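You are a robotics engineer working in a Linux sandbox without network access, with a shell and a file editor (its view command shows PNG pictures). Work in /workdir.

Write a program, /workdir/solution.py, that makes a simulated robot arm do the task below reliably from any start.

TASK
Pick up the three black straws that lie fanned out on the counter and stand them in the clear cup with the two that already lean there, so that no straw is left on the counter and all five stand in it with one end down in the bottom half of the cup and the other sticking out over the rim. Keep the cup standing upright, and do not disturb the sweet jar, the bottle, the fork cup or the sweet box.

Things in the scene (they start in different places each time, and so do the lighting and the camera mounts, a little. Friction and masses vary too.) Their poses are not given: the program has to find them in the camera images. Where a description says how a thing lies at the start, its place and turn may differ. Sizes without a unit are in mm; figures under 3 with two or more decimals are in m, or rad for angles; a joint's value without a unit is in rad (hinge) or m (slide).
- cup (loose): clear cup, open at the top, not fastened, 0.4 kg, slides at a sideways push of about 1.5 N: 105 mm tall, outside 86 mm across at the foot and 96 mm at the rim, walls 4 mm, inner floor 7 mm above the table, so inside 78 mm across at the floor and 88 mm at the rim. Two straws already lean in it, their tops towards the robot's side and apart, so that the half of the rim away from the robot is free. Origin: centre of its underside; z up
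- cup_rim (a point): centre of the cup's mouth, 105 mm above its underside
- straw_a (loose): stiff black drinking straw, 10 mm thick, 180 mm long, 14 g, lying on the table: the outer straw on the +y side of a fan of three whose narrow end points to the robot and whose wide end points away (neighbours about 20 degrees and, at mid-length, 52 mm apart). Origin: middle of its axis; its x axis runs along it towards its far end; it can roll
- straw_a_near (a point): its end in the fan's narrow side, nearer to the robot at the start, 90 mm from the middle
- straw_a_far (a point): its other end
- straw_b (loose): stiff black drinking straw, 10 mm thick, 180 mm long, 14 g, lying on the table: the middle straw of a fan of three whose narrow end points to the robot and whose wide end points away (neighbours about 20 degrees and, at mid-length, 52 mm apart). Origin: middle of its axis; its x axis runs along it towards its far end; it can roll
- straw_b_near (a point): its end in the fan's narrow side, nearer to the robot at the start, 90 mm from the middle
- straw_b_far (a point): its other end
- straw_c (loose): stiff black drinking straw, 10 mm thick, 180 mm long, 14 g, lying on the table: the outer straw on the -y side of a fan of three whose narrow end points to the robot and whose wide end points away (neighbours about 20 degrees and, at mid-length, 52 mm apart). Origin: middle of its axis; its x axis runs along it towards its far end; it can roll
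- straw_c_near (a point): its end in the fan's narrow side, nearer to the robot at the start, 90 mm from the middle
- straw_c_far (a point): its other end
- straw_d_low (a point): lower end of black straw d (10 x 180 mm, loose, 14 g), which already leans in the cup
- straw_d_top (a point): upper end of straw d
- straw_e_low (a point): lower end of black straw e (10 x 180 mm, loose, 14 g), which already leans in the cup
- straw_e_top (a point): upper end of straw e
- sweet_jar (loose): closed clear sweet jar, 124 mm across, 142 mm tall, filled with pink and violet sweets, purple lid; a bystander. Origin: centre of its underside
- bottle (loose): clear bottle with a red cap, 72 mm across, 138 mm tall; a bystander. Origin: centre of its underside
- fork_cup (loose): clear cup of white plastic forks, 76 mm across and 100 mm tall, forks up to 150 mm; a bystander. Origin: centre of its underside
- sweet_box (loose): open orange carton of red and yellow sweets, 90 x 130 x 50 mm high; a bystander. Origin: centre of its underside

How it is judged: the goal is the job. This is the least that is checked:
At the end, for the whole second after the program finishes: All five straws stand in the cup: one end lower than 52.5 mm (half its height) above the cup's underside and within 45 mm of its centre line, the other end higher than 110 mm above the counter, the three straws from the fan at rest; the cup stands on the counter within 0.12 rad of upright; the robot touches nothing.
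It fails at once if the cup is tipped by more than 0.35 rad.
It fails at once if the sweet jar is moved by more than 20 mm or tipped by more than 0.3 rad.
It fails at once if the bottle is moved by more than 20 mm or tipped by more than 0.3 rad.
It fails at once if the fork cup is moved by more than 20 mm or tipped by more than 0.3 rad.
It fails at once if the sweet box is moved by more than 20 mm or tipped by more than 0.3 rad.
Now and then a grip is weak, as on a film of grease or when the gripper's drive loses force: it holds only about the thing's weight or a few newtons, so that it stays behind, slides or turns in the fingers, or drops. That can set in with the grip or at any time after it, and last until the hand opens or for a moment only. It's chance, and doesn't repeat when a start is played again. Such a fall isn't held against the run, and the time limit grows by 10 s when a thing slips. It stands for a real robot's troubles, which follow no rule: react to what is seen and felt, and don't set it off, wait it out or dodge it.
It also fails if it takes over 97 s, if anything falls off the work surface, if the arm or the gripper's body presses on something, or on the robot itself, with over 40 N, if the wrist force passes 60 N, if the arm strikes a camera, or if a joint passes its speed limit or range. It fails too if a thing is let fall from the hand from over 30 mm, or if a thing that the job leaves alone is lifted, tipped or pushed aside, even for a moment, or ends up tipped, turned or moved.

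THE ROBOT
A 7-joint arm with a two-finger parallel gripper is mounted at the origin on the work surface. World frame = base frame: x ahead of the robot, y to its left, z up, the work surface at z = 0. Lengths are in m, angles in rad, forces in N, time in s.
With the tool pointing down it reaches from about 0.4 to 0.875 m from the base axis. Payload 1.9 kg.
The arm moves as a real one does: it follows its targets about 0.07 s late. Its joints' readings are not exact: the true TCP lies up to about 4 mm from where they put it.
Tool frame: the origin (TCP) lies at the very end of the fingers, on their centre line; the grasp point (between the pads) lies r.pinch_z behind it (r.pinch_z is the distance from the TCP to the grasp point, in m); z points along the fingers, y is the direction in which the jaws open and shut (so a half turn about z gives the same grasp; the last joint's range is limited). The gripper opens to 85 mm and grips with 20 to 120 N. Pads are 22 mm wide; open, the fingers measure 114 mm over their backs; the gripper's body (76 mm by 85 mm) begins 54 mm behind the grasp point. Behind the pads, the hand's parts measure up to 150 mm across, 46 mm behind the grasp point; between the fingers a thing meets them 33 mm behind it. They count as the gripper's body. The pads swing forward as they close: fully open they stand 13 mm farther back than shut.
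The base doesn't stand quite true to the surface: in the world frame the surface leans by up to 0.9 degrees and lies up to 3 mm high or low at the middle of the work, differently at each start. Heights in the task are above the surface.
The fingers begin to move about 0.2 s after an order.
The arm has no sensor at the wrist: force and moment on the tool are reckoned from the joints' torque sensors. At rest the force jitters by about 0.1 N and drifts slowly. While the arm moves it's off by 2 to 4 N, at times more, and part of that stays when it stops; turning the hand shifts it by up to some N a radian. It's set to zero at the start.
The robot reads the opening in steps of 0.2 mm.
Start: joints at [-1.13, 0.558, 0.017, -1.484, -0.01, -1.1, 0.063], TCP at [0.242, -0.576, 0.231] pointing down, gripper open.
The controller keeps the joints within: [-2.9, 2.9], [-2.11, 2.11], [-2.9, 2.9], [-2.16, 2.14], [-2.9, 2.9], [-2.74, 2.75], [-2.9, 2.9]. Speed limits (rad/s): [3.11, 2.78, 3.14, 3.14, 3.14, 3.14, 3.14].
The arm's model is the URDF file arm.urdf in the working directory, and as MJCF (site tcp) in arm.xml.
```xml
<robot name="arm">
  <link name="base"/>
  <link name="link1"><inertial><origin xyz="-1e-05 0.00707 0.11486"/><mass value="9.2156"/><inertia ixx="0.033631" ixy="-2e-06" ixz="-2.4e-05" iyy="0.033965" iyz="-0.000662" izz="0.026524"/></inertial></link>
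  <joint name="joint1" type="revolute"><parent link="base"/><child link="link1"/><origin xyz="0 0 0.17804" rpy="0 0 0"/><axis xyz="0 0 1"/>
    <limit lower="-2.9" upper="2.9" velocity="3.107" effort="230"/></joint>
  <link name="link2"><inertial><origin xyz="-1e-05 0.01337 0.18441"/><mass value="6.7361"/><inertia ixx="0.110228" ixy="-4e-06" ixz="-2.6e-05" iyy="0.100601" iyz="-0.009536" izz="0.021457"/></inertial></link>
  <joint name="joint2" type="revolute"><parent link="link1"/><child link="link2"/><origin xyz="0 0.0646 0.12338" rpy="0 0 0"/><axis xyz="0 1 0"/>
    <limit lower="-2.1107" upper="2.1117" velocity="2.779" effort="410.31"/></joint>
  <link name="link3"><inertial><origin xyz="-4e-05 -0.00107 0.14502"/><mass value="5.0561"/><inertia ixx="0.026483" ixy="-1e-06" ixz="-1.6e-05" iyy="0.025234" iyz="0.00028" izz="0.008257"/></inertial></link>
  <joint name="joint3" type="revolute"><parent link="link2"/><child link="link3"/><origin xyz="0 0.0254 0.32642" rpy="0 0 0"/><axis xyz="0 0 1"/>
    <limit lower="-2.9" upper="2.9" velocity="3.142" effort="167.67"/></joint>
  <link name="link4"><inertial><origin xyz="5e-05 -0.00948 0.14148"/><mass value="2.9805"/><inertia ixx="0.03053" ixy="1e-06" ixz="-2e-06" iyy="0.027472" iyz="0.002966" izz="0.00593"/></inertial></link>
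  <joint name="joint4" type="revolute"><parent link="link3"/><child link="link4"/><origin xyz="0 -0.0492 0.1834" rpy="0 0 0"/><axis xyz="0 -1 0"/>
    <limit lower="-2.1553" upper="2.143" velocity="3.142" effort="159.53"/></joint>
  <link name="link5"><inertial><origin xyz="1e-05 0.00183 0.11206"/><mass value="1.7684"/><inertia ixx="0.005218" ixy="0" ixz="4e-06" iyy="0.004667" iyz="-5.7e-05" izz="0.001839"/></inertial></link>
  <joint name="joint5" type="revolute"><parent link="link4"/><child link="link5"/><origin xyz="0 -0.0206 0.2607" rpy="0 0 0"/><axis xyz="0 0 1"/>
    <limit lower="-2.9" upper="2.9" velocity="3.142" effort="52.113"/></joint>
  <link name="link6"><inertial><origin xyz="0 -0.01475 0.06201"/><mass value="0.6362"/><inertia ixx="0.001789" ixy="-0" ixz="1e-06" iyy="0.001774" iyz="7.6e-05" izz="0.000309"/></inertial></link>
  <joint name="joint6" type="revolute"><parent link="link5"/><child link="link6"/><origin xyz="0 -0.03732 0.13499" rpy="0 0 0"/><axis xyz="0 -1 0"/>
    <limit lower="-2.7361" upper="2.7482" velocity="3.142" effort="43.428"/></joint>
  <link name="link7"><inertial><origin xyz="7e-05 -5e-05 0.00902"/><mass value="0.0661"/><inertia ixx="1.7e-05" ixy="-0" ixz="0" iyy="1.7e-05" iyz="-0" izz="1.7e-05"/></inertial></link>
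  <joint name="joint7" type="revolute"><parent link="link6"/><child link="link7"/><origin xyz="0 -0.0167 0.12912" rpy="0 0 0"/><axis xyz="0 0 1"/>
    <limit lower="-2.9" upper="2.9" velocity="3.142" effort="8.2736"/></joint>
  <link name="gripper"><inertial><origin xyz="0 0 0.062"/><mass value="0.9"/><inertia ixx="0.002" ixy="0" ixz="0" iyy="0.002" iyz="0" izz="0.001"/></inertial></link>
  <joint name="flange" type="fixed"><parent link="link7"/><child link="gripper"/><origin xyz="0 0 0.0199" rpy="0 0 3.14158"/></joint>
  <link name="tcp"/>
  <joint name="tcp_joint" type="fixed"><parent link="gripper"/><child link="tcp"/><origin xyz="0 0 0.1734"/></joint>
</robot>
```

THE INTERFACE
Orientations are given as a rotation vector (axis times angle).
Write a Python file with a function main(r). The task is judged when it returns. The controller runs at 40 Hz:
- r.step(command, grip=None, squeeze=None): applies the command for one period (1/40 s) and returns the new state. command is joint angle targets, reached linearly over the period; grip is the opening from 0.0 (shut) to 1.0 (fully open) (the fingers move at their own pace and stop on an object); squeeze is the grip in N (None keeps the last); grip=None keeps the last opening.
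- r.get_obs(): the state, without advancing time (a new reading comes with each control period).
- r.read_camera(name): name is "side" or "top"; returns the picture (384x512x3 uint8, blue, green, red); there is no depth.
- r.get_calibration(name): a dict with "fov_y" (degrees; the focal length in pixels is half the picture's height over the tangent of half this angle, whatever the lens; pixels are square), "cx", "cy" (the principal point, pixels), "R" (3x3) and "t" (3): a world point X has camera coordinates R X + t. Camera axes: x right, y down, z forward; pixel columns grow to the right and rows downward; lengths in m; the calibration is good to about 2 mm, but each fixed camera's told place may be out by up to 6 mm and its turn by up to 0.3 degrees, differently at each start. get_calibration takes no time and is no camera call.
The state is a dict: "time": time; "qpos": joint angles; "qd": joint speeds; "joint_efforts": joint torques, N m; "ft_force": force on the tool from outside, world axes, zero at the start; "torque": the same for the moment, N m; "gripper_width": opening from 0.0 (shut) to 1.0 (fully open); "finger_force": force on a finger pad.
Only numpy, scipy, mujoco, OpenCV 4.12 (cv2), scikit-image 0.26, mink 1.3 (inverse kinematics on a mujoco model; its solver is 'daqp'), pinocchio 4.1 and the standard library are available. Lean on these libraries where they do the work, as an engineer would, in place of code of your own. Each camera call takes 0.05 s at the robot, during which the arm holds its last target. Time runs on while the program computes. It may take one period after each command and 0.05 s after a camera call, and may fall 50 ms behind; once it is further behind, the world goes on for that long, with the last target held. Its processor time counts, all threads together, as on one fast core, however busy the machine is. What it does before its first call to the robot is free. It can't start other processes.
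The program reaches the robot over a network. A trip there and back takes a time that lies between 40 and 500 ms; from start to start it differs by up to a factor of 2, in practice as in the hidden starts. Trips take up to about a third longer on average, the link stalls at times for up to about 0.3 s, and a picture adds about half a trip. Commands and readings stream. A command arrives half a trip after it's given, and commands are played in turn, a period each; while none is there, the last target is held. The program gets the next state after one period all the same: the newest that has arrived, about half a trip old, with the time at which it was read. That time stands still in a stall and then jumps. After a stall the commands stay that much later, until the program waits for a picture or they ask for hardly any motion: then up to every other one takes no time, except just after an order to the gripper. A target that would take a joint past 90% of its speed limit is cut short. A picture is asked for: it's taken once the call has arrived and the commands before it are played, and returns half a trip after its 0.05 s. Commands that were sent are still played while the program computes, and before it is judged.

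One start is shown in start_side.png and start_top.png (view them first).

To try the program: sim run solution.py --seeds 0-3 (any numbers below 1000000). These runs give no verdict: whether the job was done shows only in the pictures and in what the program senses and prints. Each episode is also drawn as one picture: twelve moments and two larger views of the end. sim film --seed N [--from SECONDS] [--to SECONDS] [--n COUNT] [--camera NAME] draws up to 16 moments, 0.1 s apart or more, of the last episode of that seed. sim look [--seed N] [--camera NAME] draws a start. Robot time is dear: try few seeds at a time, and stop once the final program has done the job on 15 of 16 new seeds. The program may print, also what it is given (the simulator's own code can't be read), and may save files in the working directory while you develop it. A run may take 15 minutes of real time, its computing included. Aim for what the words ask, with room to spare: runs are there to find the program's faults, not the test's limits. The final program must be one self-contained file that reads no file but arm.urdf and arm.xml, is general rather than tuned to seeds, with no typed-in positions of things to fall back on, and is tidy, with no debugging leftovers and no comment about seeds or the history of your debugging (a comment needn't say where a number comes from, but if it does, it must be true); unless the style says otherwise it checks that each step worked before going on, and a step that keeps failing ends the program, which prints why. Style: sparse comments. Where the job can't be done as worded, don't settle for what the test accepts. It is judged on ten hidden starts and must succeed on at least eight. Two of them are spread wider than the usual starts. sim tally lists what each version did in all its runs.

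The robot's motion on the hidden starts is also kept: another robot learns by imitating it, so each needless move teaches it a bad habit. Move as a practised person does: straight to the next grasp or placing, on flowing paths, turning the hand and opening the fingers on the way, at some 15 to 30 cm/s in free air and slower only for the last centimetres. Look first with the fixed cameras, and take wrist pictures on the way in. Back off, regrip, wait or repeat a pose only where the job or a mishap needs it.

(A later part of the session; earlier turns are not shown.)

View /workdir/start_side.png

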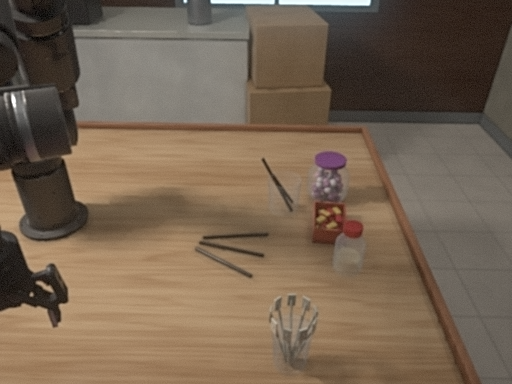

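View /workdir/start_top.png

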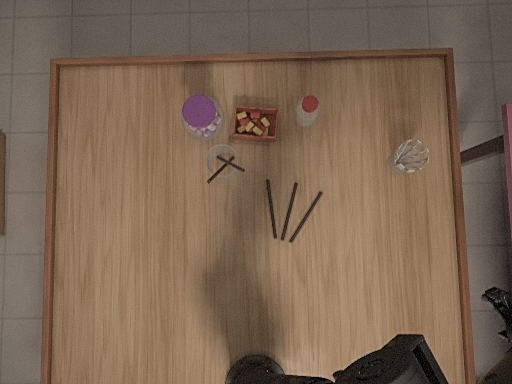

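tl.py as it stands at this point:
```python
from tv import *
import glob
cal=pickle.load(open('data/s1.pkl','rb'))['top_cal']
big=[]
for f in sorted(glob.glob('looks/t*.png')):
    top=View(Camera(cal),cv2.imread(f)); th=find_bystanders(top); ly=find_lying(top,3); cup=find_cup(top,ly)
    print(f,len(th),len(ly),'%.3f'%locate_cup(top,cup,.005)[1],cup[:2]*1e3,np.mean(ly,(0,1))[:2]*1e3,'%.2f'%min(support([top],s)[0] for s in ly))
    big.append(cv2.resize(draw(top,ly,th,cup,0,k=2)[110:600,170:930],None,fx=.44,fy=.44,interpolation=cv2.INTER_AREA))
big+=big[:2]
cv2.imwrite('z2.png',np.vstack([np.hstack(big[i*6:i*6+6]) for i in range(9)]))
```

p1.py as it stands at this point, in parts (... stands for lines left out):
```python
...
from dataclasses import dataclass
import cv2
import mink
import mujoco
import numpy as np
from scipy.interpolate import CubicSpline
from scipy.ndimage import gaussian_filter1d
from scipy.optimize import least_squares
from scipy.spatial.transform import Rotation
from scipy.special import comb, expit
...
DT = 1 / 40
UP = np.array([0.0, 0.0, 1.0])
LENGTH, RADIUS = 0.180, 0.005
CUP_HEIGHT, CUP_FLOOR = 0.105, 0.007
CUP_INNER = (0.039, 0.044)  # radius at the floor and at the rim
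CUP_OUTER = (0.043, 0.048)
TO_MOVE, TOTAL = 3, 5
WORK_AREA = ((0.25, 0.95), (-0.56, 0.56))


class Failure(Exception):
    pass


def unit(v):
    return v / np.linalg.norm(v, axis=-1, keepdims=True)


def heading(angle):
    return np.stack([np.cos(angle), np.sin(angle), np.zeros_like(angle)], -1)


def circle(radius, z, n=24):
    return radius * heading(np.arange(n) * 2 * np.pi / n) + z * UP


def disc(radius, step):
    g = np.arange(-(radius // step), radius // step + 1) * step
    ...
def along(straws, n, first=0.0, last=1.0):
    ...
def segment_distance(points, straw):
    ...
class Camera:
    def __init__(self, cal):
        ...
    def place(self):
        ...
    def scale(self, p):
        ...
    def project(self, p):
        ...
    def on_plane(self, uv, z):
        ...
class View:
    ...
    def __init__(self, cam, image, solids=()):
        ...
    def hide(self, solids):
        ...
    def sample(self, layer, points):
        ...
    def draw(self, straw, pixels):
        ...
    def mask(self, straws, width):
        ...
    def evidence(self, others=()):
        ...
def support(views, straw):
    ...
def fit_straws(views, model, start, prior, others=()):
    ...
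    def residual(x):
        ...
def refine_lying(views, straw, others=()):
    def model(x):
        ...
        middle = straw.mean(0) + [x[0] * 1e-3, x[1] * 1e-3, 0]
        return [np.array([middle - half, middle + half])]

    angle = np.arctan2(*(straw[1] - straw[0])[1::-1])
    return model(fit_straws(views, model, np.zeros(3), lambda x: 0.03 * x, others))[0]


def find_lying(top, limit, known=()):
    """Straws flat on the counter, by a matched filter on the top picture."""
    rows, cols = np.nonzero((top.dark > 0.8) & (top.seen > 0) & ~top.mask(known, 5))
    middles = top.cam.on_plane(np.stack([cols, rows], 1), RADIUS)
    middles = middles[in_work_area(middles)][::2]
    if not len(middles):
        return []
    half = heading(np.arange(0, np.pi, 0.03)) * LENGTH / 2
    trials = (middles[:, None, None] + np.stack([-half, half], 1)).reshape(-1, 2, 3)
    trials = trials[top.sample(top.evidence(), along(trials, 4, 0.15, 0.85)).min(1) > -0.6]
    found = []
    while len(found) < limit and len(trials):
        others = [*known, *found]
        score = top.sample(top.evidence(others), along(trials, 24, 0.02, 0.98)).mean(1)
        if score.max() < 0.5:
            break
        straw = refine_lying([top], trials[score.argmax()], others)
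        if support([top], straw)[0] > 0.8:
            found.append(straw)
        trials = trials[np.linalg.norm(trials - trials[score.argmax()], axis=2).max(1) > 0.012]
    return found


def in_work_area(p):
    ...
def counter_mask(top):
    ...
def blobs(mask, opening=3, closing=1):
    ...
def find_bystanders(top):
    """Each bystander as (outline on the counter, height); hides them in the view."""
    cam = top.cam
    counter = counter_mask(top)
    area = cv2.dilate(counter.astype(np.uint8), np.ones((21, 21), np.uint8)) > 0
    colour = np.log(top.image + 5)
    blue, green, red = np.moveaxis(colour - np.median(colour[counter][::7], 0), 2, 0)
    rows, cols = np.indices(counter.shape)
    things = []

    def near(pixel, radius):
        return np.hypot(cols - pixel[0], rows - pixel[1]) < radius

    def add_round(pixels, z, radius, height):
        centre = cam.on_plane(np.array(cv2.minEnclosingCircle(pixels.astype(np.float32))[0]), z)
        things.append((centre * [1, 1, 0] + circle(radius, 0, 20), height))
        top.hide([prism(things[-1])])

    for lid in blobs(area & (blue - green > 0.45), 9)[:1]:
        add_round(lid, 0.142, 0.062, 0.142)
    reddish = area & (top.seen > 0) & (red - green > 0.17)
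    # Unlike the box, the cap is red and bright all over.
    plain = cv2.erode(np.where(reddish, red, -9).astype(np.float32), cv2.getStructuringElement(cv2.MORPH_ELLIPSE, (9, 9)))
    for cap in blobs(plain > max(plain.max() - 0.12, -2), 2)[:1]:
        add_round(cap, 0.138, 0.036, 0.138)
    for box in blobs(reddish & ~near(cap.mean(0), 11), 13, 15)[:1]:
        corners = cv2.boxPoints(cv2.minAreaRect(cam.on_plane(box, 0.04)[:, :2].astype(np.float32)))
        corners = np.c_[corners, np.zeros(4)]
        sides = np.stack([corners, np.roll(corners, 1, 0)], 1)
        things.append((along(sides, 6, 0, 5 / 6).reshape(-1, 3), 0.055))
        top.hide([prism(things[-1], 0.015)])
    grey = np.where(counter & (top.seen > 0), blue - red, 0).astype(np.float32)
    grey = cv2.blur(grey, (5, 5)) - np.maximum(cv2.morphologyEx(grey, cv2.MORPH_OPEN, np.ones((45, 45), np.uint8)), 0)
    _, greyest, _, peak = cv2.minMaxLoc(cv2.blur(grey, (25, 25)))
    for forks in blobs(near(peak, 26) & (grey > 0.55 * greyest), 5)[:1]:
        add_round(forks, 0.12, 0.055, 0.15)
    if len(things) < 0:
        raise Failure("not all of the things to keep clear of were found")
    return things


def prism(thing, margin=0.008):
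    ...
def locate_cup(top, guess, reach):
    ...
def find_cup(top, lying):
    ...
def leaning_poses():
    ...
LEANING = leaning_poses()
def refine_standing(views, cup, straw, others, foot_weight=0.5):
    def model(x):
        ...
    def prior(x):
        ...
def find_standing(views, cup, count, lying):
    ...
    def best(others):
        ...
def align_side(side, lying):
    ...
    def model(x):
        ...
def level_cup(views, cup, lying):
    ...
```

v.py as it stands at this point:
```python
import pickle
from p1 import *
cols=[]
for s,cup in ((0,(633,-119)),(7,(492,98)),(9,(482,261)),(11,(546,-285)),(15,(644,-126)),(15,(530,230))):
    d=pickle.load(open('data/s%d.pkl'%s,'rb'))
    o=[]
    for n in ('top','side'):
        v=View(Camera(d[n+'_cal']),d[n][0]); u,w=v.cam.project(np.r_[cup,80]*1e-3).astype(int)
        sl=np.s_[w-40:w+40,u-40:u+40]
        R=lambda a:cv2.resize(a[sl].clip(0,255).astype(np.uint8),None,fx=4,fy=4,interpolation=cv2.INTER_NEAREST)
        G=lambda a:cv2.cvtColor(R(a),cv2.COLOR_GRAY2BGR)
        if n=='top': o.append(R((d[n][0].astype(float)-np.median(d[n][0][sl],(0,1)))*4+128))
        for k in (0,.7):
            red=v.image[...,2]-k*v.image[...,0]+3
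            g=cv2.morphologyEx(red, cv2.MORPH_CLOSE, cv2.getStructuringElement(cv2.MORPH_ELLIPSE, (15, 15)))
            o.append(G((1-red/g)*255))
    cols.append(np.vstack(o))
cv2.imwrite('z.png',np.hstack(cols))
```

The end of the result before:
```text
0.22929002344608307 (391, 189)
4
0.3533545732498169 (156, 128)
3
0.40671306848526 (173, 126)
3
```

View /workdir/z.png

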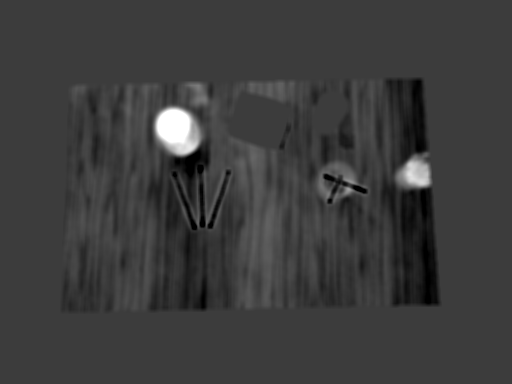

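```bash
cd /workdir; python3 - <<'E'
s=open('p1.py').read()
s=s.replace("if len(things) < 0:","if len(things) < 4:")
s=s.replace('''    for lid in blobs(area & (blue - green > 0.45), 9)[:1]:''','''    purple = np.where(counter, cv2.blur(blue - green, (3, 3)), 0)
    for lid in blobs(purple > 0.75 * cv2.blur(purple, (15, 15)).max(), 9)[:1]:''')
open('p1.py','w').write(s)
E
cat > p2.py <<'E'


def track_lying(views, straw, others):
    """Where a lying straw is now, if it has only rolled a little; None if it has gone."""
    if support(views, straw)[1] < 0.5:
        return straw
    angle = np.arctan2(*(straw[1] - straw[0])[1::-1])
    half = heading(angle + np.linspace(-0.3, 0.3, 21)) * LENGTH / 2
    shifts = disc(0.03, 0.003)
    trials = ((straw.mean(0) + shifts)[:, None, None] + np.stack([-half, half], 1)).reshape(-1, 2, 3)
    points = along(trials, 16, 0.02, 0.98)
    score = sum(v.sample(v.evidence(others), points).mean(1) for v in views)
    moved = np.linalg.norm(trials - straw, axis=2).mean(1)
    best = refine_lying(views, trials[np.argmax(score - 10 * moved)], others)
    return best if support(views, best)[0] > 0.75 else None


def turned_in_hand(held, pitch, slide):
    """A held straw (tool frame, foot first) after sliding along itself and turning between the pads."""
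    axis = unit(held[1] - held[0])
    pivot = held[0] - axis * (held[0] @ axis)
    pitch, slide = np.broadcast_arrays(pitch, slide)
    p = held - pivot + slide[..., None, None] * axis
    c, s = np.cos(pitch)[..., None], np.sin(pitch)[..., None]
    return pivot + np.stack([c * p[..., 0] + s * p[..., 2], p[..., 1], c * p[..., 2] - s * p[..., 0]], -1)


def measure_held(side, pose, held, others):
    """The straw's place in the hand and the hand's error of position; None if it can't be seen."""
    pitch, slide = (a.ravel() for a in np.meshgrid(np.radians(np.arange(-90, 91, 1.0)), np.arange(-0.03, 0.091, 0.004)))
    shifts = np.arange(-0.012, 0.0121, 0.002)
    straws = pose.apply(turned_in_hand(held, pitch, slide))
    layer = side.evidence(others)
    size = np.linalg.norm(np.diff(side.cam.project(straws), axis=1)[:, 0], axis=1)
    points = along(straws, 14, 0.02, 0.8)
    score = np.array([side.sample(layer, points + d * side.cam.R[0]).mean(1) * size for d in shifts])
    score -= 2 * np.minimum(np.abs(pitch) / 0.1, 1) + np.minimum(np.abs(slide) / 0.02, 1) + (shifts[:, None] / 0.008) ** 2
    i, j = np.unravel_index(score.argmax(), score.shape)
    slipped = abs(pitch[j]) > 0.06 or abs(slide[j]) > 0.015
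    # Millimetres of hand error (3) and of slide, and hundredths of a radian of turn.
    spread = np.array([5.0, 2.0, 1.5, 40.0, 60.0] if slipped else [5.0, 2.0, 1.5, 5.0, 1.0])

    def model(x):
        return [pose.apply(turned_in_hand(held, x[4] * 0.01, x[3] * 1e-3)) + x[:3] * 1e-3]

    start = np.r_[shifts[i] * side.cam.R[0] * 1e3, slide[j] * 1e3, pitch[j] * 100]
    x = fit_straws([side], model, start, lambda x: 0.8 * x / spread, others)
    dark, seen = support([side], model(x)[0])
    if dark < 0.6 or seen < 0.25:
        return None
    return turned_in_hand(held, x[4] * 0.01, x[3] * 1e-3), x[:3] * 1e-3


# -------------------------------------------------------------- planning

@dataclass
class Pose:
    """One pose of the tool, or a stack of them."""
    p: np.ndarray
    R: np.ndarray

    def __getitem__(self, i):
        return Pose(self.p[i], self.R[i])

    def apply(self, points):
        return points @ np.swapaxes(self.R, -1, -2) + self.p[..., None, :]

    def local(self, points):
        return (points - self.p[..., None, :]) @ self.R

    def moved(self, shift):
        return Pose(self.p + shift, self.R)


def hand_boxes(opening):
    """Fingers, linkage, body and wrist as (centre's z, half sizes) in the tool frame."""
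    return [(-0.022, (0.011, opening / 2 + 0.015, 0.022)),
            (-0.082, (0.020, 0.058 + 0.2 * opening, 0.042)),
            (-0.124, (0.039, 0.044, 0.052)),
            (-0.210, (0.052, 0.052, 0.035)),
            (-0.315, (0.075, 0.075, 0.070))]


class Obstacles:
    """Points on the things in the scene, each padded by the room to leave round it."""

    def __init__(self, bystanders, cup, standing, lying=()):
        parts = [(outline + z * UP, 0.016) for outline, height in bystanders
                 for z in np.arange(height, 0.02, -0.04)]
        parts += [(cup + circle(CUP_OUTER[1], z), 0.004) for z in (0.035, 0.07, CUP_HEIGHT)]
        parts += [(along(s, 8, 0.55), RADIUS) for s in standing]
        parts += [(along(s, 16), RADIUS) for s in lying]
        self.points = np.vstack([p for p, _ in parts]).astype(np.float32)
        self.pad = np.concatenate([np.full(len(p), pad, np.float32) for p, pad in parts])

    def from_hand(self, poses, opening):
        local = poses.local(self.points).astype(np.float32)
        x, y, z = np.abs(local[..., 0]), np.abs(local[..., 1]), local[..., 2]
        gap = np.inf
        for centre, (a, b, c) in hand_boxes(opening):
            dx, dy, dz = x - a, y - b, np.abs(z - centre) - c
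            outside = np.sqrt(np.maximum(dx, 0) ** 2 + np.maximum(dy, 0) ** 2 + np.maximum(dz, 0) ** 2)
            gap = np.minimum(gap, outside + np.minimum(np.maximum(np.maximum(dx, dy), dz), 0))
        return (gap - self.pad).min(-1)

    def from_straw(self, straws):
        gap = (segment_distance(self.points, straws[:, None]) - self.pad).min(-1)
        return np.minimum(gap, straws[:, :, 2].min(1)) - RADIUS


def smoothstep(s):
    s = np.clip(s, 0, 1)
    return s * s * (3 - 2 * s)


def curve(start, goal, via=(), turn=(0.0, 1.0), n=24):
    """A Bezier curve; the hand turns during the given part of it."""
    control = np.array([start.p, *via, goal.p])
    s, k = np.linspace(0, 1, n)[:, None], np.arange(len(control))
    p = (comb(k[-1], k) * s ** k * (1 - s) ** k[::-1]) @ control
    rotation = Rotation.from_matrix(start.R.T @ goal.R).as_rotvec()
    share = smoothstep((s - turn[0]) / (turn[1] - turn[0]))
    return Pose(p, start.R @ Rotation.from_rotvec(share * rotation).as_matrix())


def join(first, second):
    return Pose(np.vstack([first.p, second.p[1:]]), np.vstack([first.R, second.R[1:]]))


def route(start, leave, goal, enter, obstacles, opening, held=None):
    """The lowest curve with room to spare that leaves along `leave` and comes in from `enter`."""
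    reach = min(1.0, 0.3 + np.linalg.norm(goal.p - start.p) / 0.25)
    wanted = 0.025
    best = None
    for out, back, rise, inward in ((0.07, 0.07, 0, 0), (0.11, 0.07, 0.05, 0), (0.07, 0.12, 0.05, 0),
                                    (0.14, 0.12, 0.10, 0), (0.20, 0.10, 0.16, 0), (0.10, 0.20, 0.16, 0),
                                    (0.16, 0.16, 0.16, 0.12), (0.22, 0.22, 0.24, 0.05)):
        a, b = start.p + reach * out * leave, goal.p + reach * back * enter
        middle = (a + b) / 2
        middle[2] = max(a[2], b[2]) + rise - 0.03 * reach
        middle -= inward * unit(middle * [1, 1, 0])
        path = curve(start, goal, (a, middle, b), (0.08, 0.92))
        gap = obstacles.from_hand(path, opening)
        # Less room will do close to an end of the path that has less itself.
        s0, s1 = (np.linalg.norm(path.p - end.p, axis=1) for end in (start, goal))

        def shortfall(gap):
            need = np.minimum(wanted, np.minimum(gap[0] + 0.15 * s0, gap[-1] + 0.15 * s1) - 0.003)
            return np.max(need - gap)

        short = shortfall(gap)
        if held is not None:
            short = max(short, shortfall(obstacles.from_straw(path.apply(held))))
        if best is None or short < best[0] - 0.001:
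            best = short, path
        if short <= 0:
            break
    return best[1] if best[0] < 0.018 else None


def reachable(poses, lift=0.0):
    """A quick test of the wrist's distance from the shoulder."""
    wrist = poses.p - WRIST_LENGTH * poses.R[..., 2] + (lift - SHOULDER_HEIGHT) * UP
    distance = np.linalg.norm(wrist, axis=-1)
    return (distance > 0.47) & (distance < 0.875)


def grasp_options(straw, obstacles, jaw_now):
    """Grasps near one end of a lying straw as (cost, pose, opening, straw with its foot first)."""
    options = []
    tilt, inset = (a.ravel() for a in np.meshgrid(np.radians([22, 15, 8, 0, -8]), [0.028, 0.038, 0.048]))
    for ends in (straw, straw[::-1]):
        e = unit(ends[1] - ends[0])
        outward = e @ unit(ends[1] * [1, 1, 0])
        jaw = np.cross(UP, e) * np.sign(jaw_now)
        z = -np.cos(tilt)[:, None] * UP - np.sin(tilt)[:, None] * e
        R = np.stack([np.cross(jaw, z), np.broadcast_to(jaw, z.shape), z], -1)
        p = (ends[1] - inset[:, None] * e) * [1, 1, 0] + (PAD_HALF * np.abs(np.sin(tilt)) + TABLE_GAP)[:, None] * UP
        poses = Pose(p, R)
        for opening in (0.050, 0.036, 0.026):
            gap = obstacles.from_hand(poses, opening)
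            cost = (np.maximum(0.010 - gap, 0) * 2500 - tilt * 15 + (inset - 0.028) * 400
                    + (0.05 - opening) * 400 + 15 * max(0.3 - outward, 0))
            options += [(cost[i], poses[i], opening, ends) for i in np.nonzero(reachable(poses) & (gap > -0.003))[0]]
    return options


def line_gap(feet, axes, straws):
    """Room left round a straw pushed along each line into a cup at the origin."""
    mouths = feet + axes * ((CUP_HEIGHT - feet[:, 2]) / axes[:, 2])[:, None]
    gap = np.minimum(CUP_INNER[0] - RADIUS - np.hypot(*feet[:, :2].T),
                     CUP_INNER[1] - RADIUS / axes[:, 2] - np.hypot(*mouths[:, :2].T))
    for straw in straws:
        a, b = straw[0] - feet, straw[1] - feet
        a, b = (v - axes * (v * axes).sum(1, keepdims=True) for v in (a, b))
        gap = np.minimum(gap, segment_distance(0.0, np.stack([a, b], 1)) - 2 * RADIUS)
    return gap


def pose_for_line(held, foot, axis, jaw):
    """The hand's pose that puts the held straw on a line, its jaws as near to `jaw` as can be."""
    jaw = unit(jaw - axis * (jaw * axis).sum(-1, keepdims=True))
    own, y = unit(held[1] - held[0]), np.array([0.0, 1.0, 0.0])
    R = np.stack([axis, jaw, np.cross(axis, jaw)], -1) @ np.array([own, y, np.cross(own, y)])
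    return Pose(foot - R @ held[0], R)


def insertion_options(held, hand, cup, standing, obstacles, side_cam, leans):
    """Ways into the cup between the straws in it as (foot, axis, jaw, gap), the best first."""
    spots = disc(0.029, 0.003) + (CUP_FLOOR + FOOT_GAP) * UP
    lean, bearing = (a.ravel() for a in np.meshgrid(np.radians(leans), np.radians(np.arange(0, 360, 10))))
    axes = np.sin(lean)[:, None] * heading(bearing) + np.cos(lean)[:, None] * UP
    gap = line_gap(np.tile(spots, (len(axes), 1)), np.repeat(axes, len(spots), 0),
                   [s - cup for s in standing]).reshape(len(axes), -1)
    feet, gap = cup + spots[gap.argmax(1)], gap.max(1)

    spin = np.radians([-60, -40, -20, 0, 20, 40, 60])
    feet, axes, gap = (np.repeat(a, len(spin), 0) for a in (feet, axes, gap))
    facing = (bearing[:, None] + spin).ravel()
    own = unit(held[1] - held[0])
    jaws = np.cross(UP, heading(facing)) * np.sign(np.cross(UP, own)[1] * -1)
    poses = pose_for_line(held, feet, axes, jaws)
    steepness = np.arcsin(-poses.R[:, 2, 2])
    turn = np.arccos(np.clip((np.einsum("nij,ij->n", poses.R, hand.R) - 1) / 2, -1, 1))
    # A straw that turns between the pads must show it to the side camera.
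    showing = np.abs(poses.R[:, :, 1] @ unit(cup + 0.2 * UP - side_cam.place))
    score = (1e3 * np.minimum(gap, 0.011) + 4 * np.minimum(steepness, 0.9) - 1.5 * turn
             - 10 * np.maximum(0.35 - showing, 0))
    usable = reachable(poses) & reachable(poses, 0.12) & (steepness > 0.3) & (turn < 2.5)
    order = np.nonzero(usable)[0][np.argsort(-score[usable])][:160]
    room = obstacles.from_hand(poses[order], RELEASE_OPENING)
    score = score[order] - 700 * np.maximum(0.012 - room, 0)
    return [(feet[i], axes[i], jaws[i], gap[i]) for i in order[np.argsort(-score)][room[np.argsort(-score)] > -0.006]]


# ---------------------------------------------------------------- motion

class Arm:
    """Moves the arm. Poses are in the cameras' frame, which lies `offset` from the arm's own."""

    def __init__(self, r):
        self.r = r
        self.model = mujoco.MjModel.from_xml_path("arm.xml")
        self.config = mink.Configuration(self.model)
        self.task = mink.FrameTask("tcp", "site", position_cost=1.0, orientation_cost=0.3)
        self.posture = mink.PostureTask(self.model, cost=[0, 0, 0.004, 0, 0, 0, 0])
        self.posture.set_target(np.zeros(7))
        self.limits = [mink.ConfigurationLimit(self.model, min_distance_from_limits=0.05)]
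        self.offset = np.zeros(3)
        self.obs = r.get_obs()
        self.q = np.array(self.obs["qpos"])

    def pose(self, q=None):
        self.config.update(self.q if q is None else q)
        site = self.config.data.site("tcp")
        return Pose(site.xpos - self.offset, site.xmat.reshape(3, 3).copy())

    @property
    def width(self):
        return self.obs["gripper_width"] * FULL_OPENING

    def solids(self):
        """Convex point sets that cover the arm."""
        hand = self.pose(self.obs["qpos"])
        joints = self.config.data.xpos[1:8] - self.offset
        ball = unit(np.vstack([circle(1, z, 8) for z in (-0.7, 0, 0.7)] + [UP, -UP]))
        solids = [np.vstack([a + size * ball, b + size * ball])
                  for a, b, size in zip(joints, joints[1:], (0.11, 0.10, 0.09, 0.08, 0.075, 0.065))]
        corners = np.stack(np.meshgrid(*[[-1, 1]] * 3), -1).reshape(-1, 3)
        return solids + [hand.apply(corners * (np.array(half) + 0.008) + z * UP)
                         for z, half in hand_boxes(self.width)[:4]]

    def solve(self, path):
        """Joint angles along a path that starts at the present target; None if it can't be followed."""
        self.config.update(self.q)
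        qs = [self.q]
        for p, R in zip(path.p[1:], path.R[1:]):
            self.task.set_target(mink.SE3.from_rotation_and_translation(mink.SO3.from_matrix(R), p + self.offset))
            for _ in range(6):
                step = mink.solve_ik(self.config, [self.task, self.posture], 1.0, "daqp", 1e-5, limits=self.limits)
                self.config.integrate_inplace(step, 1.0)
                if np.abs(step).max() < 0.02:
                    break
            error = self.task.compute_error(self.config)
            if np.linalg.norm(error[:3]) > 0.002 or np.abs(self.config.q - qs[-1]).max() > 0.45:
                return None
            qs.append(self.config.q)
        return np.array(qs)

    def send(self, q=None, opening=None):
        self.q = self.q if q is None else q
        grip = None if opening is None else opening / FULL_OPENING
        self.obs = self.r.step(self.q, grip=grip, squeeze=SQUEEZE)

    def hold(self, seconds, until=lambda: False):
        for _ in range(round(seconds / DT)):
            if until():
                return True
            self.send()
        return until()

    def timed(self, path, qs, speed, creep):
        """Joint targets, one a period, and how far each is from the end of the path."""
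        knots = np.r_[0, np.cumsum(np.linalg.norm(np.diff(path.p, axis=0), axis=1)
                                   + 0.05 * np.abs(np.diff(qs, axis=0)).max(1) + 1e-6)]
        s = np.linspace(0, knots[-1], 300)
        joints = CubicSpline(knots, qs)
        step = np.linalg.norm(np.diff(CubicSpline(knots, path.p)(s), axis=0), axis=1)
        left = np.r_[np.cumsum(step[::-1])[::-1], 0]
        ds = s[1]
        limit = np.full(len(step), speed) if creep is None else np.where(left[1:] < creep[0], creep[1], speed)
        v = ds / np.maximum(step / limit, (np.abs(np.diff(joints(s), axis=0)) / JOINT_SPEED).max(1))
        v = np.r_[0, np.minimum(v[1:], v[:-1]), 0]
        for order in (range(1, len(v)), range(len(v) - 2, -1, -1)):
            for i in order:
                v[i] = min(v[i], np.sqrt(v[i - order.step] ** 2 + 2 * ACCELERATION * ds))
        t = np.r_[0, np.cumsum(2 * ds / (v[1:] + v[:-1]))]
        at = gaussian_filter1d(np.interp(np.arange(-2 * DT, t[-1] + 4 * DT, DT), t, s), 1.5, mode="nearest")
        return joints(at), np.interp(at, s, left)

    def follow(self, path, qs, speed=FREE_SPEED, creep=None, opening=None, stop=None):
        """Play a path, at speed creep[1] for its last creep[0]. Returns whether stop(distance left) ended it."""
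        targets, left = self.timed(path, qs, speed, creep)
        for i, q in enumerate(targets):
            before = self.obs["time"]
            self.send(q, opening if i == len(targets) // 5 else None)
            if stop and stop(left[i]):
                if creep is None:
                    self.brake(targets[i:])
                return True
            # Don't creep on blindly while the link is stalled.
            if creep and left[i] < creep[0] and self.obs["time"] == before:
                self.hold(0.5, lambda: self.obs["time"] > before)
        return False

    def brake(self, targets):
        for at in np.cumsum(np.linspace(1, 0, 12))[:-1]:
            self.send(np.array([np.interp(at, np.arange(len(targets)), column) for column in targets.T]))

    def shift_to(self, goal, speed=0.1):
        path = curve(self.pose(), goal, n=5)
        qs = self.solve(path)
        if qs is None:
            raise Failure("the arm can't make a small correction")
        self.follow(path, qs, speed)


class Feeler:
    """Tells when the force along a direction has risen above its recent level."""

    def __init__(self, arm, direction, within, threshold):
        self.arm, self.direction, self.within, self.threshold = arm, direction, within, threshold
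        self.history = []

    def __call__(self, left):
        force = self.arm.obs["ft_force"] @ self.direction
        self.history.append(force)
        level = np.median(self.history[-12:-3] or self.history)
        return force - level > (self.threshold if left < self.within else 3 * self.threshold)


# ------------------------------------------------------------------ task

class Job:
    def __init__(self, r):
        self.r = r
        self.arm = Arm(r)
        self.cams = {name: Camera(r.get_calibration(name)) for name in ("top", "side")}
        self.bystanders = []
        self.leave = UP

    def look(self, *names):
        images = [self.r.read_camera(name) for name in names]
        self.arm.obs = self.r.get_obs()
        solids = self.arm.solids() + [prism(thing) for thing in self.bystanders]
        return [View(self.cams[name], image, solids) for name, image in zip(names, images)]

    def obstacles(self, lying=None):
        return Obstacles(self.bystanders, self.cup, self.standing, self.lying if lying is None else lying)

    def first_look(self):
        top, side = self.look("top", "side")
        self.bystanders = find_bystanders(top)
        side.hide(map(prism, self.bystanders))
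        self.lying = find_lying(top, TO_MOVE)
        if len(self.lying) < TO_MOVE:
            raise Failure(f"only {len(self.lying)} straws were found on the counter")
        cup = find_cup(top, self.lying)
        # The cameras' errors are alike in size, so go halfway along the axis that both see.
        self.arm.offset[0] = align_side(side, self.lying)[0] / 2
        self.cup, self.standing = level_cup([top, side], cup, self.lying)

    def update_cup(self, views, count):
        top = views[0]
        if top.sample(top.seen, self.cup + circle(CUP_OUTER[1], CUP_HEIGHT)).mean() > 0.8:
            self.cup = locate_cup(top, self.cup, 0.025)[0]
        axis = self.cup + np.array([0.02 * UP, 0.15 * UP])
        if support(views, axis)[1] > 0.7:
            self.standing = find_standing(views, self.cup, count, self.lying)

    def survey(self):
        """Find the straws anew after a mishap, moving the arm out of the way if need be."""
        wanted = TOTAL - len(self.standing)
        hand = self.arm.pose()
        near = 1 if hand.p[1] > 0 else -1
        for side in (0, near, -near):
            if side:
                self.move_aside(side)
            views = self.look("top", "side")
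            self.lying = self.find_loose(views[0], wanted)
            if len(self.lying) == wanted or (side and self.all_in_cup(views)):
                break
        self.update_cup(views, TOTAL - len(self.lying))

    def find_loose(self, top, limit):
        return find_lying(top, limit, cup=self.cup)

    def all_in_cup(self, views):
        """Whether the pictures show, one by one, all the straws that aren't on the counter in the cup."""
        straws = find_standing(views, self.cup, TOTAL - len(self.lying), self.lying)
        for i, straw in enumerate(straws):
            others = straws[:i] + straws[i + 1:]
            apart = min(segment_distance(along(straw, 5), other).mean() for other in others)
            if support(views, straw)[0] < 0.8 or apart < 0.006:
                return False
        return True

    def move_aside(self, side):
        arm, bearing = self.arm, side * 0.95
        jaw = np.cross(UP, heading(bearing)) * self.jaw_sign
        goal = Pose(0.52 * heading(bearing) + 0.26 * UP, np.stack([np.cross(jaw, -UP), jaw, -UP], -1))
        path = route(arm.pose(), self.leave, goal, unit(arm.pose().p - goal.p + 0.1 * UP), self.obstacles(), 0.05)
        qs = path and arm.solve(path)
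        if qs is not None:
            arm.follow(path, qs)
            self.leave = UP

    def pick(self):
        """Grasp a lying straw. Returns it in the tool frame, or None if the grasp missed."""
        arm = self.arm
        options = []
        for i, straw in enumerate(self.lying):
            obstacles = self.obstacles(self.lying[:i] + self.lying[i + 1:])
            to_cup = np.linalg.norm(straw.mean(0) - self.cup)
            options += [(cost + 60 * to_cup, i, obstacles, *rest)
                        for cost, *rest in grasp_options(straw, obstacles, self.jaw_sign)]
        for _, i, obstacles, grasp, opening, straw in sorted(options, key=lambda o: o[0])[:12]:
            above = grasp.moved(0.03 * UP)
            swing = pad_swing(opening) * -grasp.R[2, 2]
            doubt = 0.005 if self.touched else 0.011
            path = route(arm.pose(), self.leave, above, UP, obstacles, opening)
            path = path and join(path, curve(above, grasp.moved(-(TABLE_GAP + swing + doubt + 0.004) * UP), n=8))
            qs = path and arm.solve(path)
            if qs is not None:
                break
        else:
            raise Failure("no straw on the counter can be reached")

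        self.leave = UP
        creep = 2 * doubt + 0.007
        if not arm.follow(path, qs, creep=(creep, TOUCH_SPEED), opening=opening, stop=Feeler(arm, UP, creep, 4.0)):
            raise Failure("the fingers didn't find the counter")
        arm.offset[2] += arm.pose(arm.obs["qpos"]).p[2] + swing + TABLE_GAP - grasp.p[2]
        self.touched = True
        arm.send(opening=0.0)
        arm.shift_to(grasp)
        del self.lying[i]
        self.update_cup(self.look("top", "side"), len(self.standing))
        held = grasp.local(straw)
        self.plan = self.plan_insertion(held, LEANS)
        gripping = arm.hold(1.0, lambda: arm.width < 0.013 and arm.obs["finger_force"] > 2 or arm.width < 0.004)
        if not gripping or arm.width < 0.006:
            return None
        if not self.centred:
            self.centre_on(straw, grasp.R[:, 1])
        return held

    def centre_on(self, straw, jaw):
        """The jaws have pushed the straw to their middle; how far shows the cameras' error across it."""
        side, = self.look("side")
        if abs(jaw @ side.cam.R[0]) > 0.7 or support([side], straw)[1] < 0.4:
            return
        others = self.lying + self.standing
        shifts = np.arange(-0.02, 0.0201, 0.001)
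        score = side.sample(side.evidence(others), along(straw, 24) + shifts[:, None, None] * jaw).mean(1)
        x = fit_straws([side], lambda x: [straw + x[0] * 1e-3 * jaw], shifts[[score.argmax()]] * 1e3,
                       lambda x: 0.1 * x, others)
        if support([side], straw + x[0] * 1e-3 * jaw)[0] > 0.7:
            self.arm.offset -= x[0] * 1e-3 * jaw
            self.centred = True

    def plan_insertion(self, held, leans):
        arm, obstacles = self.arm, self.obstacles()
        hand = arm.pose()
        options = insertion_options(held, hand, self.cup, self.standing, obstacles, self.cams["side"], leans)
        for foot, axis, jaw, gap in options[:25]:
            home = pose_for_line(held, foot, axis, jaw)
            hover = home.moved(axis * HOVER / axis[2])
            path = route(hand, self.leave, hover, axis, obstacles, 0.012, held)
            qs = path and arm.solve(join(path, curve(hover, home, n=4)))
            if qs is not None:
                return path, qs[:len(path.p)], (foot, axis, jaw), gap
        raise Failure("there is no way into the cup")

    def place(self, held):
        """Carry the straw to the cup and stand it in it. Returns False if it was lost on the way."""
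        arm = self.arm

        def lost(_=None):
            return arm.width < 0.005

        for _ in range(4):
            path, qs, (foot, axis, jaw), _ = self.plan
            if arm.follow(path, qs, stop=lost):
                return False
            side, = self.look("side")
            found = measure_held(side, arm.pose(arm.obs["qpos"]), held, self.standing + self.lying)
            if lost():
                return False
            self.leave = axis
            if found:
                turned = unit(found[0][1] - found[0][0]) @ unit(held[1] - held[0]) < np.cos(0.1)
                slid = np.linalg.norm(found[0][0] - held[0]) > 0.022
                held = found[0]
                arm.offset -= found[1]
                if turned or slid:
                    print("the straw has shifted in the fingers")
                    self.plan = self.plan_insertion(held, (2, 7) + LEANS)
                    continue
            if self.insert(held, foot, axis, jaw, lost):
                return not lost()
            print("the straw met something in the cup")
            self.update_cup(self.look("top", "side"), len(self.standing))
            self.plan = self.plan_insertion(held, LEANS)
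        raise Failure("the straw won't go into the cup")

    def insert(self, held, foot, axis, jaw, lost):
        arm = self.arm
        start, home = arm.pose(), pose_for_line(held, foot, axis, jaw)
        hover = home.moved(axis * HOVER / axis[2])
        entry = hover.moved(-0.02 * axis)
        path = join(curve(start, entry, [hover.p - 0.008 * axis], n=5), curve(entry, home, n=7))
        qs = arm.solve(path)
        if qs is None:
            return False
        if arm.follow(path, qs, INSERT_SPEED, (0.015, 0.04), stop=Feeler(arm, axis, 1.0, 5.0)):
            if (arm.pose(arm.obs["qpos"]).p - home.p)[2] > 0.015:
                arm.shift_to(hover, 0.15)
                return False
            arm.shift_to(arm.pose(arm.obs["qpos"]).moved(0.002 * axis))
        self.standing.append(arm.pose().apply(held))
        self.leave = unit(0.7 * UP - home.R[:, 2])
        return True

    def release(self):
        """Let go, and meanwhile see whether the straws on the counter have rolled."""
        arm = self.arm
        arm.send(opening=RELEASE_OPENING)
        tracked = []
        if self.lying:
            views = self.look("top", "side")
            for i, straw in enumerate(self.lying):
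                tracked.append(track_lying(views, straw, self.lying[:i] + self.lying[i + 1:] + self.standing))
        if not arm.hold(1.5, lambda: arm.width > RELEASE_OPENING - 0.008):
            raise Failure("the gripper doesn't open")
        if any(straw is None for straw in tracked):
            self.withdraw()
            self.survey()
        else:
            self.lying = tracked

    def withdraw(self):
        arm = self.arm
        hand = arm.pose()
        back = -hand.R[:, 2] * [1, 1, 0]
        for shift in (0.13 * back + 0.11 * UP, 0.06 * back + 0.11 * UP, 0.08 * UP):
            path = curve(hand, hand.moved(shift), [hand.p + 0.05 * self.leave], n=8)
            qs = arm.solve(path)
            if qs is not None:
                arm.follow(path, qs)
                self.leave = UP
                return
        raise Failure("the hand can't be drawn back")

    def run(self):
        arm = self.arm
        self.touched = self.centred = False
        hand = arm.pose()
        self.jaw_sign = np.sign(hand.R[:, 1] @ np.cross(UP, hand.p))
        self.first_look()
        self.leave = unit(self.lying[0].mean(0) * [1, 1, 0] - hand.p * [1, 1, 0])
        for _ in range(MAX_PICKS):
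            held = self.pick()
            if held is not None and self.place(held):
                self.release()
                if self.lying:
                    continue
                self.withdraw()
                views = self.look("top", "side")
                self.lying = self.find_loose(views[0], TOTAL)
                if not self.lying:
                    self.update_cup(views, TOTAL)
                    if self.all_in_cup(views):
                        return
                self.standing = self.standing[:TOTAL - max(len(self.lying), 1)]
            else:
                print("the straw isn't in the fingers")
                arm.send(opening=RELEASE_OPENING)
                if held is None:
                    arm.hold(1.0, lambda: arm.width > RELEASE_OPENING - 0.008)
                    self.withdraw()
            self.survey()
            if not self.lying:
                if not self.all_in_cup(self.look("top", "side")):
                    raise Failure("no straw is left on the counter, but five can't be made out in the cup")
                return
        raise Failure("straws are still on the counter after many tries")


def pad_swing(opening):
    """How much farther back the pads stand than when they hold a straw."""
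    return 0.013 * ((opening - 0.01) / (FULL_OPENING - 0.01)) ** 2.2


def main(r):
    try:
        Job(r).run()
        print("all five straws stand in the cup")
    except Failure as reason:
        print("stopped:", reason)
E
python3 - <<'E'
s=open('p1.py').read()
s=s.replace('''(-0.56, 0.56))
''','''(-0.56, 0.56))

FULL_OPENING, RELEASE_OPENING = 0.085, 0.034
PAD_HALF = 0.011
SQUEEZE = 35.0
SHOULDER_HEIGHT, WRIST_LENGTH = 0.301, 0.322
TABLE_GAP = 0.0012  # between the fingers and the counter in a grasp
FOOT_GAP = 0.008  # between a straw and the cup's floor when it is let go
HOVER = 0.122  # of a straw above that place when it is checked
LEANS = (12, 17, 22, 27, 32)  # degrees from upright at which a straw may go in
FREE_SPEED, INSERT_SPEED, TOUCH_SPEED = 0.28, 0.12, 0.02
ACCELERATION = 0.8
JOINT_SPEED = np.array([1.0, 1.0, 1.0, 1.2, 1.4, 1.4, 1.6])
MAX_PICKS = 7
''')
s=s.replace('''def find_lying(top, limit, known=()):''','def find_lying(top, limit, cup=None):').replace(" & ~top.mask(known, 5))",")").replace("        others = [*known, *found]\n","").replace("top.evidence(others), along(trials, 24","top.evidence(found), along(trials, 24").replace("trials[score.argmax()], others)\n        if","trials[score.argmax()], found)\n        if")
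s=s.replace('''    found = []
    while''','''    if cup is not None:
        trials = trials[segment_distance(cup, trials) > CUP_OUTER[0]]
    found = []
    while''')
open('solution.py','w').write(s+open('p2.py').read())
E
cat > fake.py <<'E'
import pickle,time,sys
import solution as S
from solution import *
np.set_printoptions(precision=3,suppress=True,linewidth=160)
class R:
    def __init__(s,d): s.d=d; s.q=np.array([-1.13,0.558,0.017,-1.484,-0.01,-1.1,0.063]); s.t=0; s.w=1; s.log=[]; s.m=mujoco.MjModel.from_xml_path('arm.xml'); s.da=mujoco.MjData(s.m)
    def get_calibration(s,n): return s.d[n+'_cal']
    def read_camera(s,n): return s.d[n][0]
    def get_obs(s):
        s.da.qpos[:]=s.q; mujoco.mj_kinematics(s.m,s.da)
        return dict(time=s.t,qpos=s.q,ft_force=UP*max(0,.002-s.da.site_xpos[0,2])*1e4,gripper_width=s.w,finger_force=20)
    def step(s,q,grip=None,squeeze=None):
        s.q=q; s.t+=DT; s.log.append(q)
        if grip is not None: s.w=max(grip,.118)
        return s.get_obs()
S.measure_held=lambda *a:None
Job.update_cup=lambda *a:None
Job.centre_on=lambda *a:None
S.track_lying=lambda v,s,o:s
Job.find_loose=lambda *a:[]
Job.all_in_cup=lambda *a:True
pi=Job.plan_insertion
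def p(self,held,leans):
    t=time.process_time(); o=pi(self,held,leans); foot,ax,jaw=o[2]; h=pose_for_line(held,foot,ax,jaw)
    print('   t %.1f tilt %.0f gap %.1f lean %.0f az %.0f elev %.0f room %.0f zmax %.2f cpu %.2f'%(self.r.t,np.degrees(np.arcsin(-unit(held[1]-held[0])[2])),o[3]*1e3,np.degrees(np.arccos(ax[2])),np.degrees(np.arctan2(ax[1],ax[0])),np.degrees(np.arcsin(-h.R[2,2])),self.obstacles().from_hand(h,.034)*1e3,o[0].p[:,2].max(),time.process_time()-t),o[1][-1]); return o
Job.plan_insertion=p
for s in (0,1,5,7,8,9,10,11,14,15):
    r=R(pickle.load(open('data/s%d.pkl'%s,'rb'))); print(s); main(r); L=np.array(r.log); print('  T',r.t,np.abs(np.diff(L,axis=0)).max(0)*40,np.abs(np.diff(L,2,axis=0)).max(0)*1600)
E
export OMP_NUM_THREADS=1 OPENBLAS_NUM_THREADS=1; python3 tl.py | awk '$2!=4||$3!=3'; python3 fake.py
```

```text
0
   t 4.4 tilt 22 gap 11.0 lean 17 az -20 elev 38 room 16 zmax 0.34 cpu 0.06 [ 0.036  0.469 -0.005 -2.014 -1.694 -0.589  2.141]
   t 12.5 tilt 22 gap 7.5 lean 17 az 100 elev 35 room 12 zmax 0.34 cpu 0.07 [-0.55   0.49   0.001 -1.771  1.109 -1.158 -2.368]
   t 20.6 tilt 22 gap 3.8 lean 12 az 180 elev 28 room 17 zmax 0.37 cpu 0.08 [-0.487  1.031  0.001 -0.79   0.698 -2.183 -2.564]
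all five straws stand in the cup
  T 26.34999999999957 [0.819 0.859 1.022 0.99  1.416 1.18  1.604] [ 6.785  3.933  8.59   5.088  9.064  8.347 12.732]
1
   t 4.2 tilt 22 gap 12.1 lean 17 az 60 elev 39 room 17 zmax 0.31 cpu 0.04 [ 0.189  0.449  0.004 -1.749  1.224 -0.672 -1.766]
   t 11.5 tilt 15 gap 3.4 lean 22 az 50 elev 37 room 10 zmax 0.34 cpu 0.06 [ 0.176  0.492  0.009 -1.708  1.328 -0.547 -1.751]
   t 19.5 tilt 15 gap 4.6 lean 17 az 90 elev 31 room 8 zmax 0.31 cpu 0.08 [ 0.091  0.464  0.002 -1.845  1.416 -0.883 -2.233]
all five straws stand in the cup
  T 25.074999999999644 [0.537 0.65  0.12  0.751 1.282 0.944 1.622] [ 2.248  2.556  2.793  5.144  8.741  7.072 11.44 ]
5
   t 3.5 tilt 22 gap 11.2 lean 17 az -10 elev 38 room 21 zmax 0.35 cpu 0.05 [ 0.498  0.465 -0.004 -1.992 -1.436 -0.77   2.101]
   t 11.1 tilt -0 gap 6.4 lean 22 az 70 elev 22 room -1 zmax 0.41 cpu 0.07 [-0.155  0.581  0.001 -1.794  1.428 -1.165 -2.308]
   t 19.3 tilt 8 gap 3.3 lean 22 az 0 elev 19 room 4 zmax 0.41 cpu 0.08 [-0.338  0.682  0.002 -1.636  1.412 -1.247 -1.926]
all five straws stand in the cup
  T 25.17499999999964 [1.024 0.692 1.006 0.798 1.408 1.243 1.612] [10.099  2.798 11.374  5.887  8.354  8.869 10.177]
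7
   t 4.4 tilt 22 gap 12.0 lean 17 az -10 elev 35 room 17 zmax 0.49 cpu 0.06 [ 0.674  0.482 -0.002 -2.008 -1.132 -1.133  2.185]
   t 12.8 tilt -0 gap 4.6 lean 22 az 120 elev 22 room -5 zmax 0.31 cpu 0.07 [-0.137  0.655  0.001 -1.676  0.835 -1.724 -2.523]
   t 20.2 tilt 8 gap 7.1 lean 17 az 40 elev 21 room -5 zmax 0.43 cpu 0.08 [-0.282  0.564 -0.    -1.852  1.226 -1.385 -2.211]
all five straws stand in the cup
  T 26.04999999999959 [1.013 0.65  0.877 0.608 1.119 1.11  1.63 ] [ 6.238  2.42  14.545  3.797  7.28  15.543 16.442]
8
   t 4.5 tilt 22 gap 12.2 lean 22 az 30 elev 43 room 23 zmax 0.36 cpu 0.07 [-0.483  0.442  0.    -1.746  0.981 -1.068 -1.811]
   t 12.1 tilt 8 gap 6.6 lean 22 az 100 elev 30 room 8 zmax 0.30 cpu 0.06 [-0.48   0.659  0.    -1.541  0.765 -1.703 -2.438]
   t 19.5 tilt -0 gap 2.0 lean 22 az 100 elev 21 room -4 zmax 0.34 cpu 0.09 [-0.384  0.861  0.    -1.265  0.695 -2.025 -2.391]
all five straws stand in the cup
  T 24.899999999999654 [0.65  0.781 0.115 0.901 0.841 1.408 1.623] [ 4.976  5.487  2.166  7.643  3.211 11.782 13.436]
9
   t 3.9 tilt 22 gap 11.2 lean 22 az 20 elev 38 room 24 zmax 0.30 cpu 0.05 [ 0.895  0.488 -0.001 -1.982 -1.246 -0.941  1.991]
   t 12.3 tilt 8 gap 5.8 lean 17 az 100 elev 25 room 4 zmax 0.34 cpu 0.07 [ 0.078  0.532  0.001 -1.863  1.2   -1.316 -2.368]
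stopped: there is no way into the cup
  T 20.5499999999999 [1.006 0.609 1.021 0.759 1.148 0.883 1.621] [5.38  2.62  7.069 4.142 6.461 5.925 8.401]
10
   t 4.4 tilt 22 gap 10.6 lean 22 az -40 elev 44 room 17 zmax 0.31 cpu 0.05 [-0.42   0.46  -0.    -1.956 -1.852 -0.207  2.054]
stopped: no straw on the counter can be reached
  T 9.275000000000064 [0.529 0.431 0.118 0.508 1.404 1.064 1.359] [2.409 1.379 1.962 3.125 5.811 3.008 5.324]
11
   t 4.2 tilt 22 gap 10.7 lean 22 az -40 elev 43 room 21 zmax 0.31 cpu 0.06 [-0.229  0.477 -0.007 -1.937 -1.397 -0.61   1.881]
   t 11.7 tilt 8 gap 4.6 lean 22 az 10 elev 29 room 5 zmax 0.40 cpu 0.07 [-0.785  0.584  0.001 -1.682  1.302 -1.081 -2.   ]
stopped: there is no way into the cup
  T 20.999999999999876 [0.838 0.875 1.054 0.594 1.41  0.909 1.602] [ 8.417  2.338 10.498  3.486  8.046  5.143  6.931]
14
   t 4.6 tilt 22 gap 10.9 lean 22 az 30 elev 43 room 26 zmax 0.30 cpu 0.05 [-0.426  0.418  0.    -1.785  1.006 -1.022 -1.795]
   t 11.9 tilt 15 gap 4.1 lean 17 az 130 elev 23 room 8 zmax 0.35 cpu 0.07 [-0.744  0.506  0.001 -1.951  1.072 -1.45  -2.768]
   t 20.5 tilt 15 gap 2.2 lean 12 az 20 elev 24 room 8 zmax 0.44 cpu 0.09 [-0.628  0.618 -0.    -1.671  1.161 -1.399 -2.138]
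all five straws stand in the cup
  T 26.424999999999567 [0.817 0.832 1.045 0.992 1.053 1.123 1.648] [ 4.964  5.263 10.065  5.316  5.79  12.01  14.144]
15
   t 5.0 tilt 22 gap 11.2 lean 22 az -20 elev 43 room 28 zmax 0.35 cpu 0.05 [-0.318  0.445  0.026 -1.753  1.046 -0.295 -1.12 ]
   t 13.4 tilt 8 gap 4.5 lean 22 az 40 elev 30 room 9 zmax 0.36 cpu 0.06 [-0.462  0.554  0.001 -1.731  1.382 -0.94  -2.112]
   t 21.7 tilt 22 gap 5.7 lean 17 az 100 elev 35 room 13 zmax 0.36 cpu 0.07 [-0.552  0.509  0.001 -1.74   1.104 -1.165 -2.358]
all five straws stand in the cup
  T 27.499999999999506 [0.934 0.737 0.21  1.005 1.415 1.196 1.603] [ 4.415  3.738  3.123  7.717  9.698  9.251 10.908]
```

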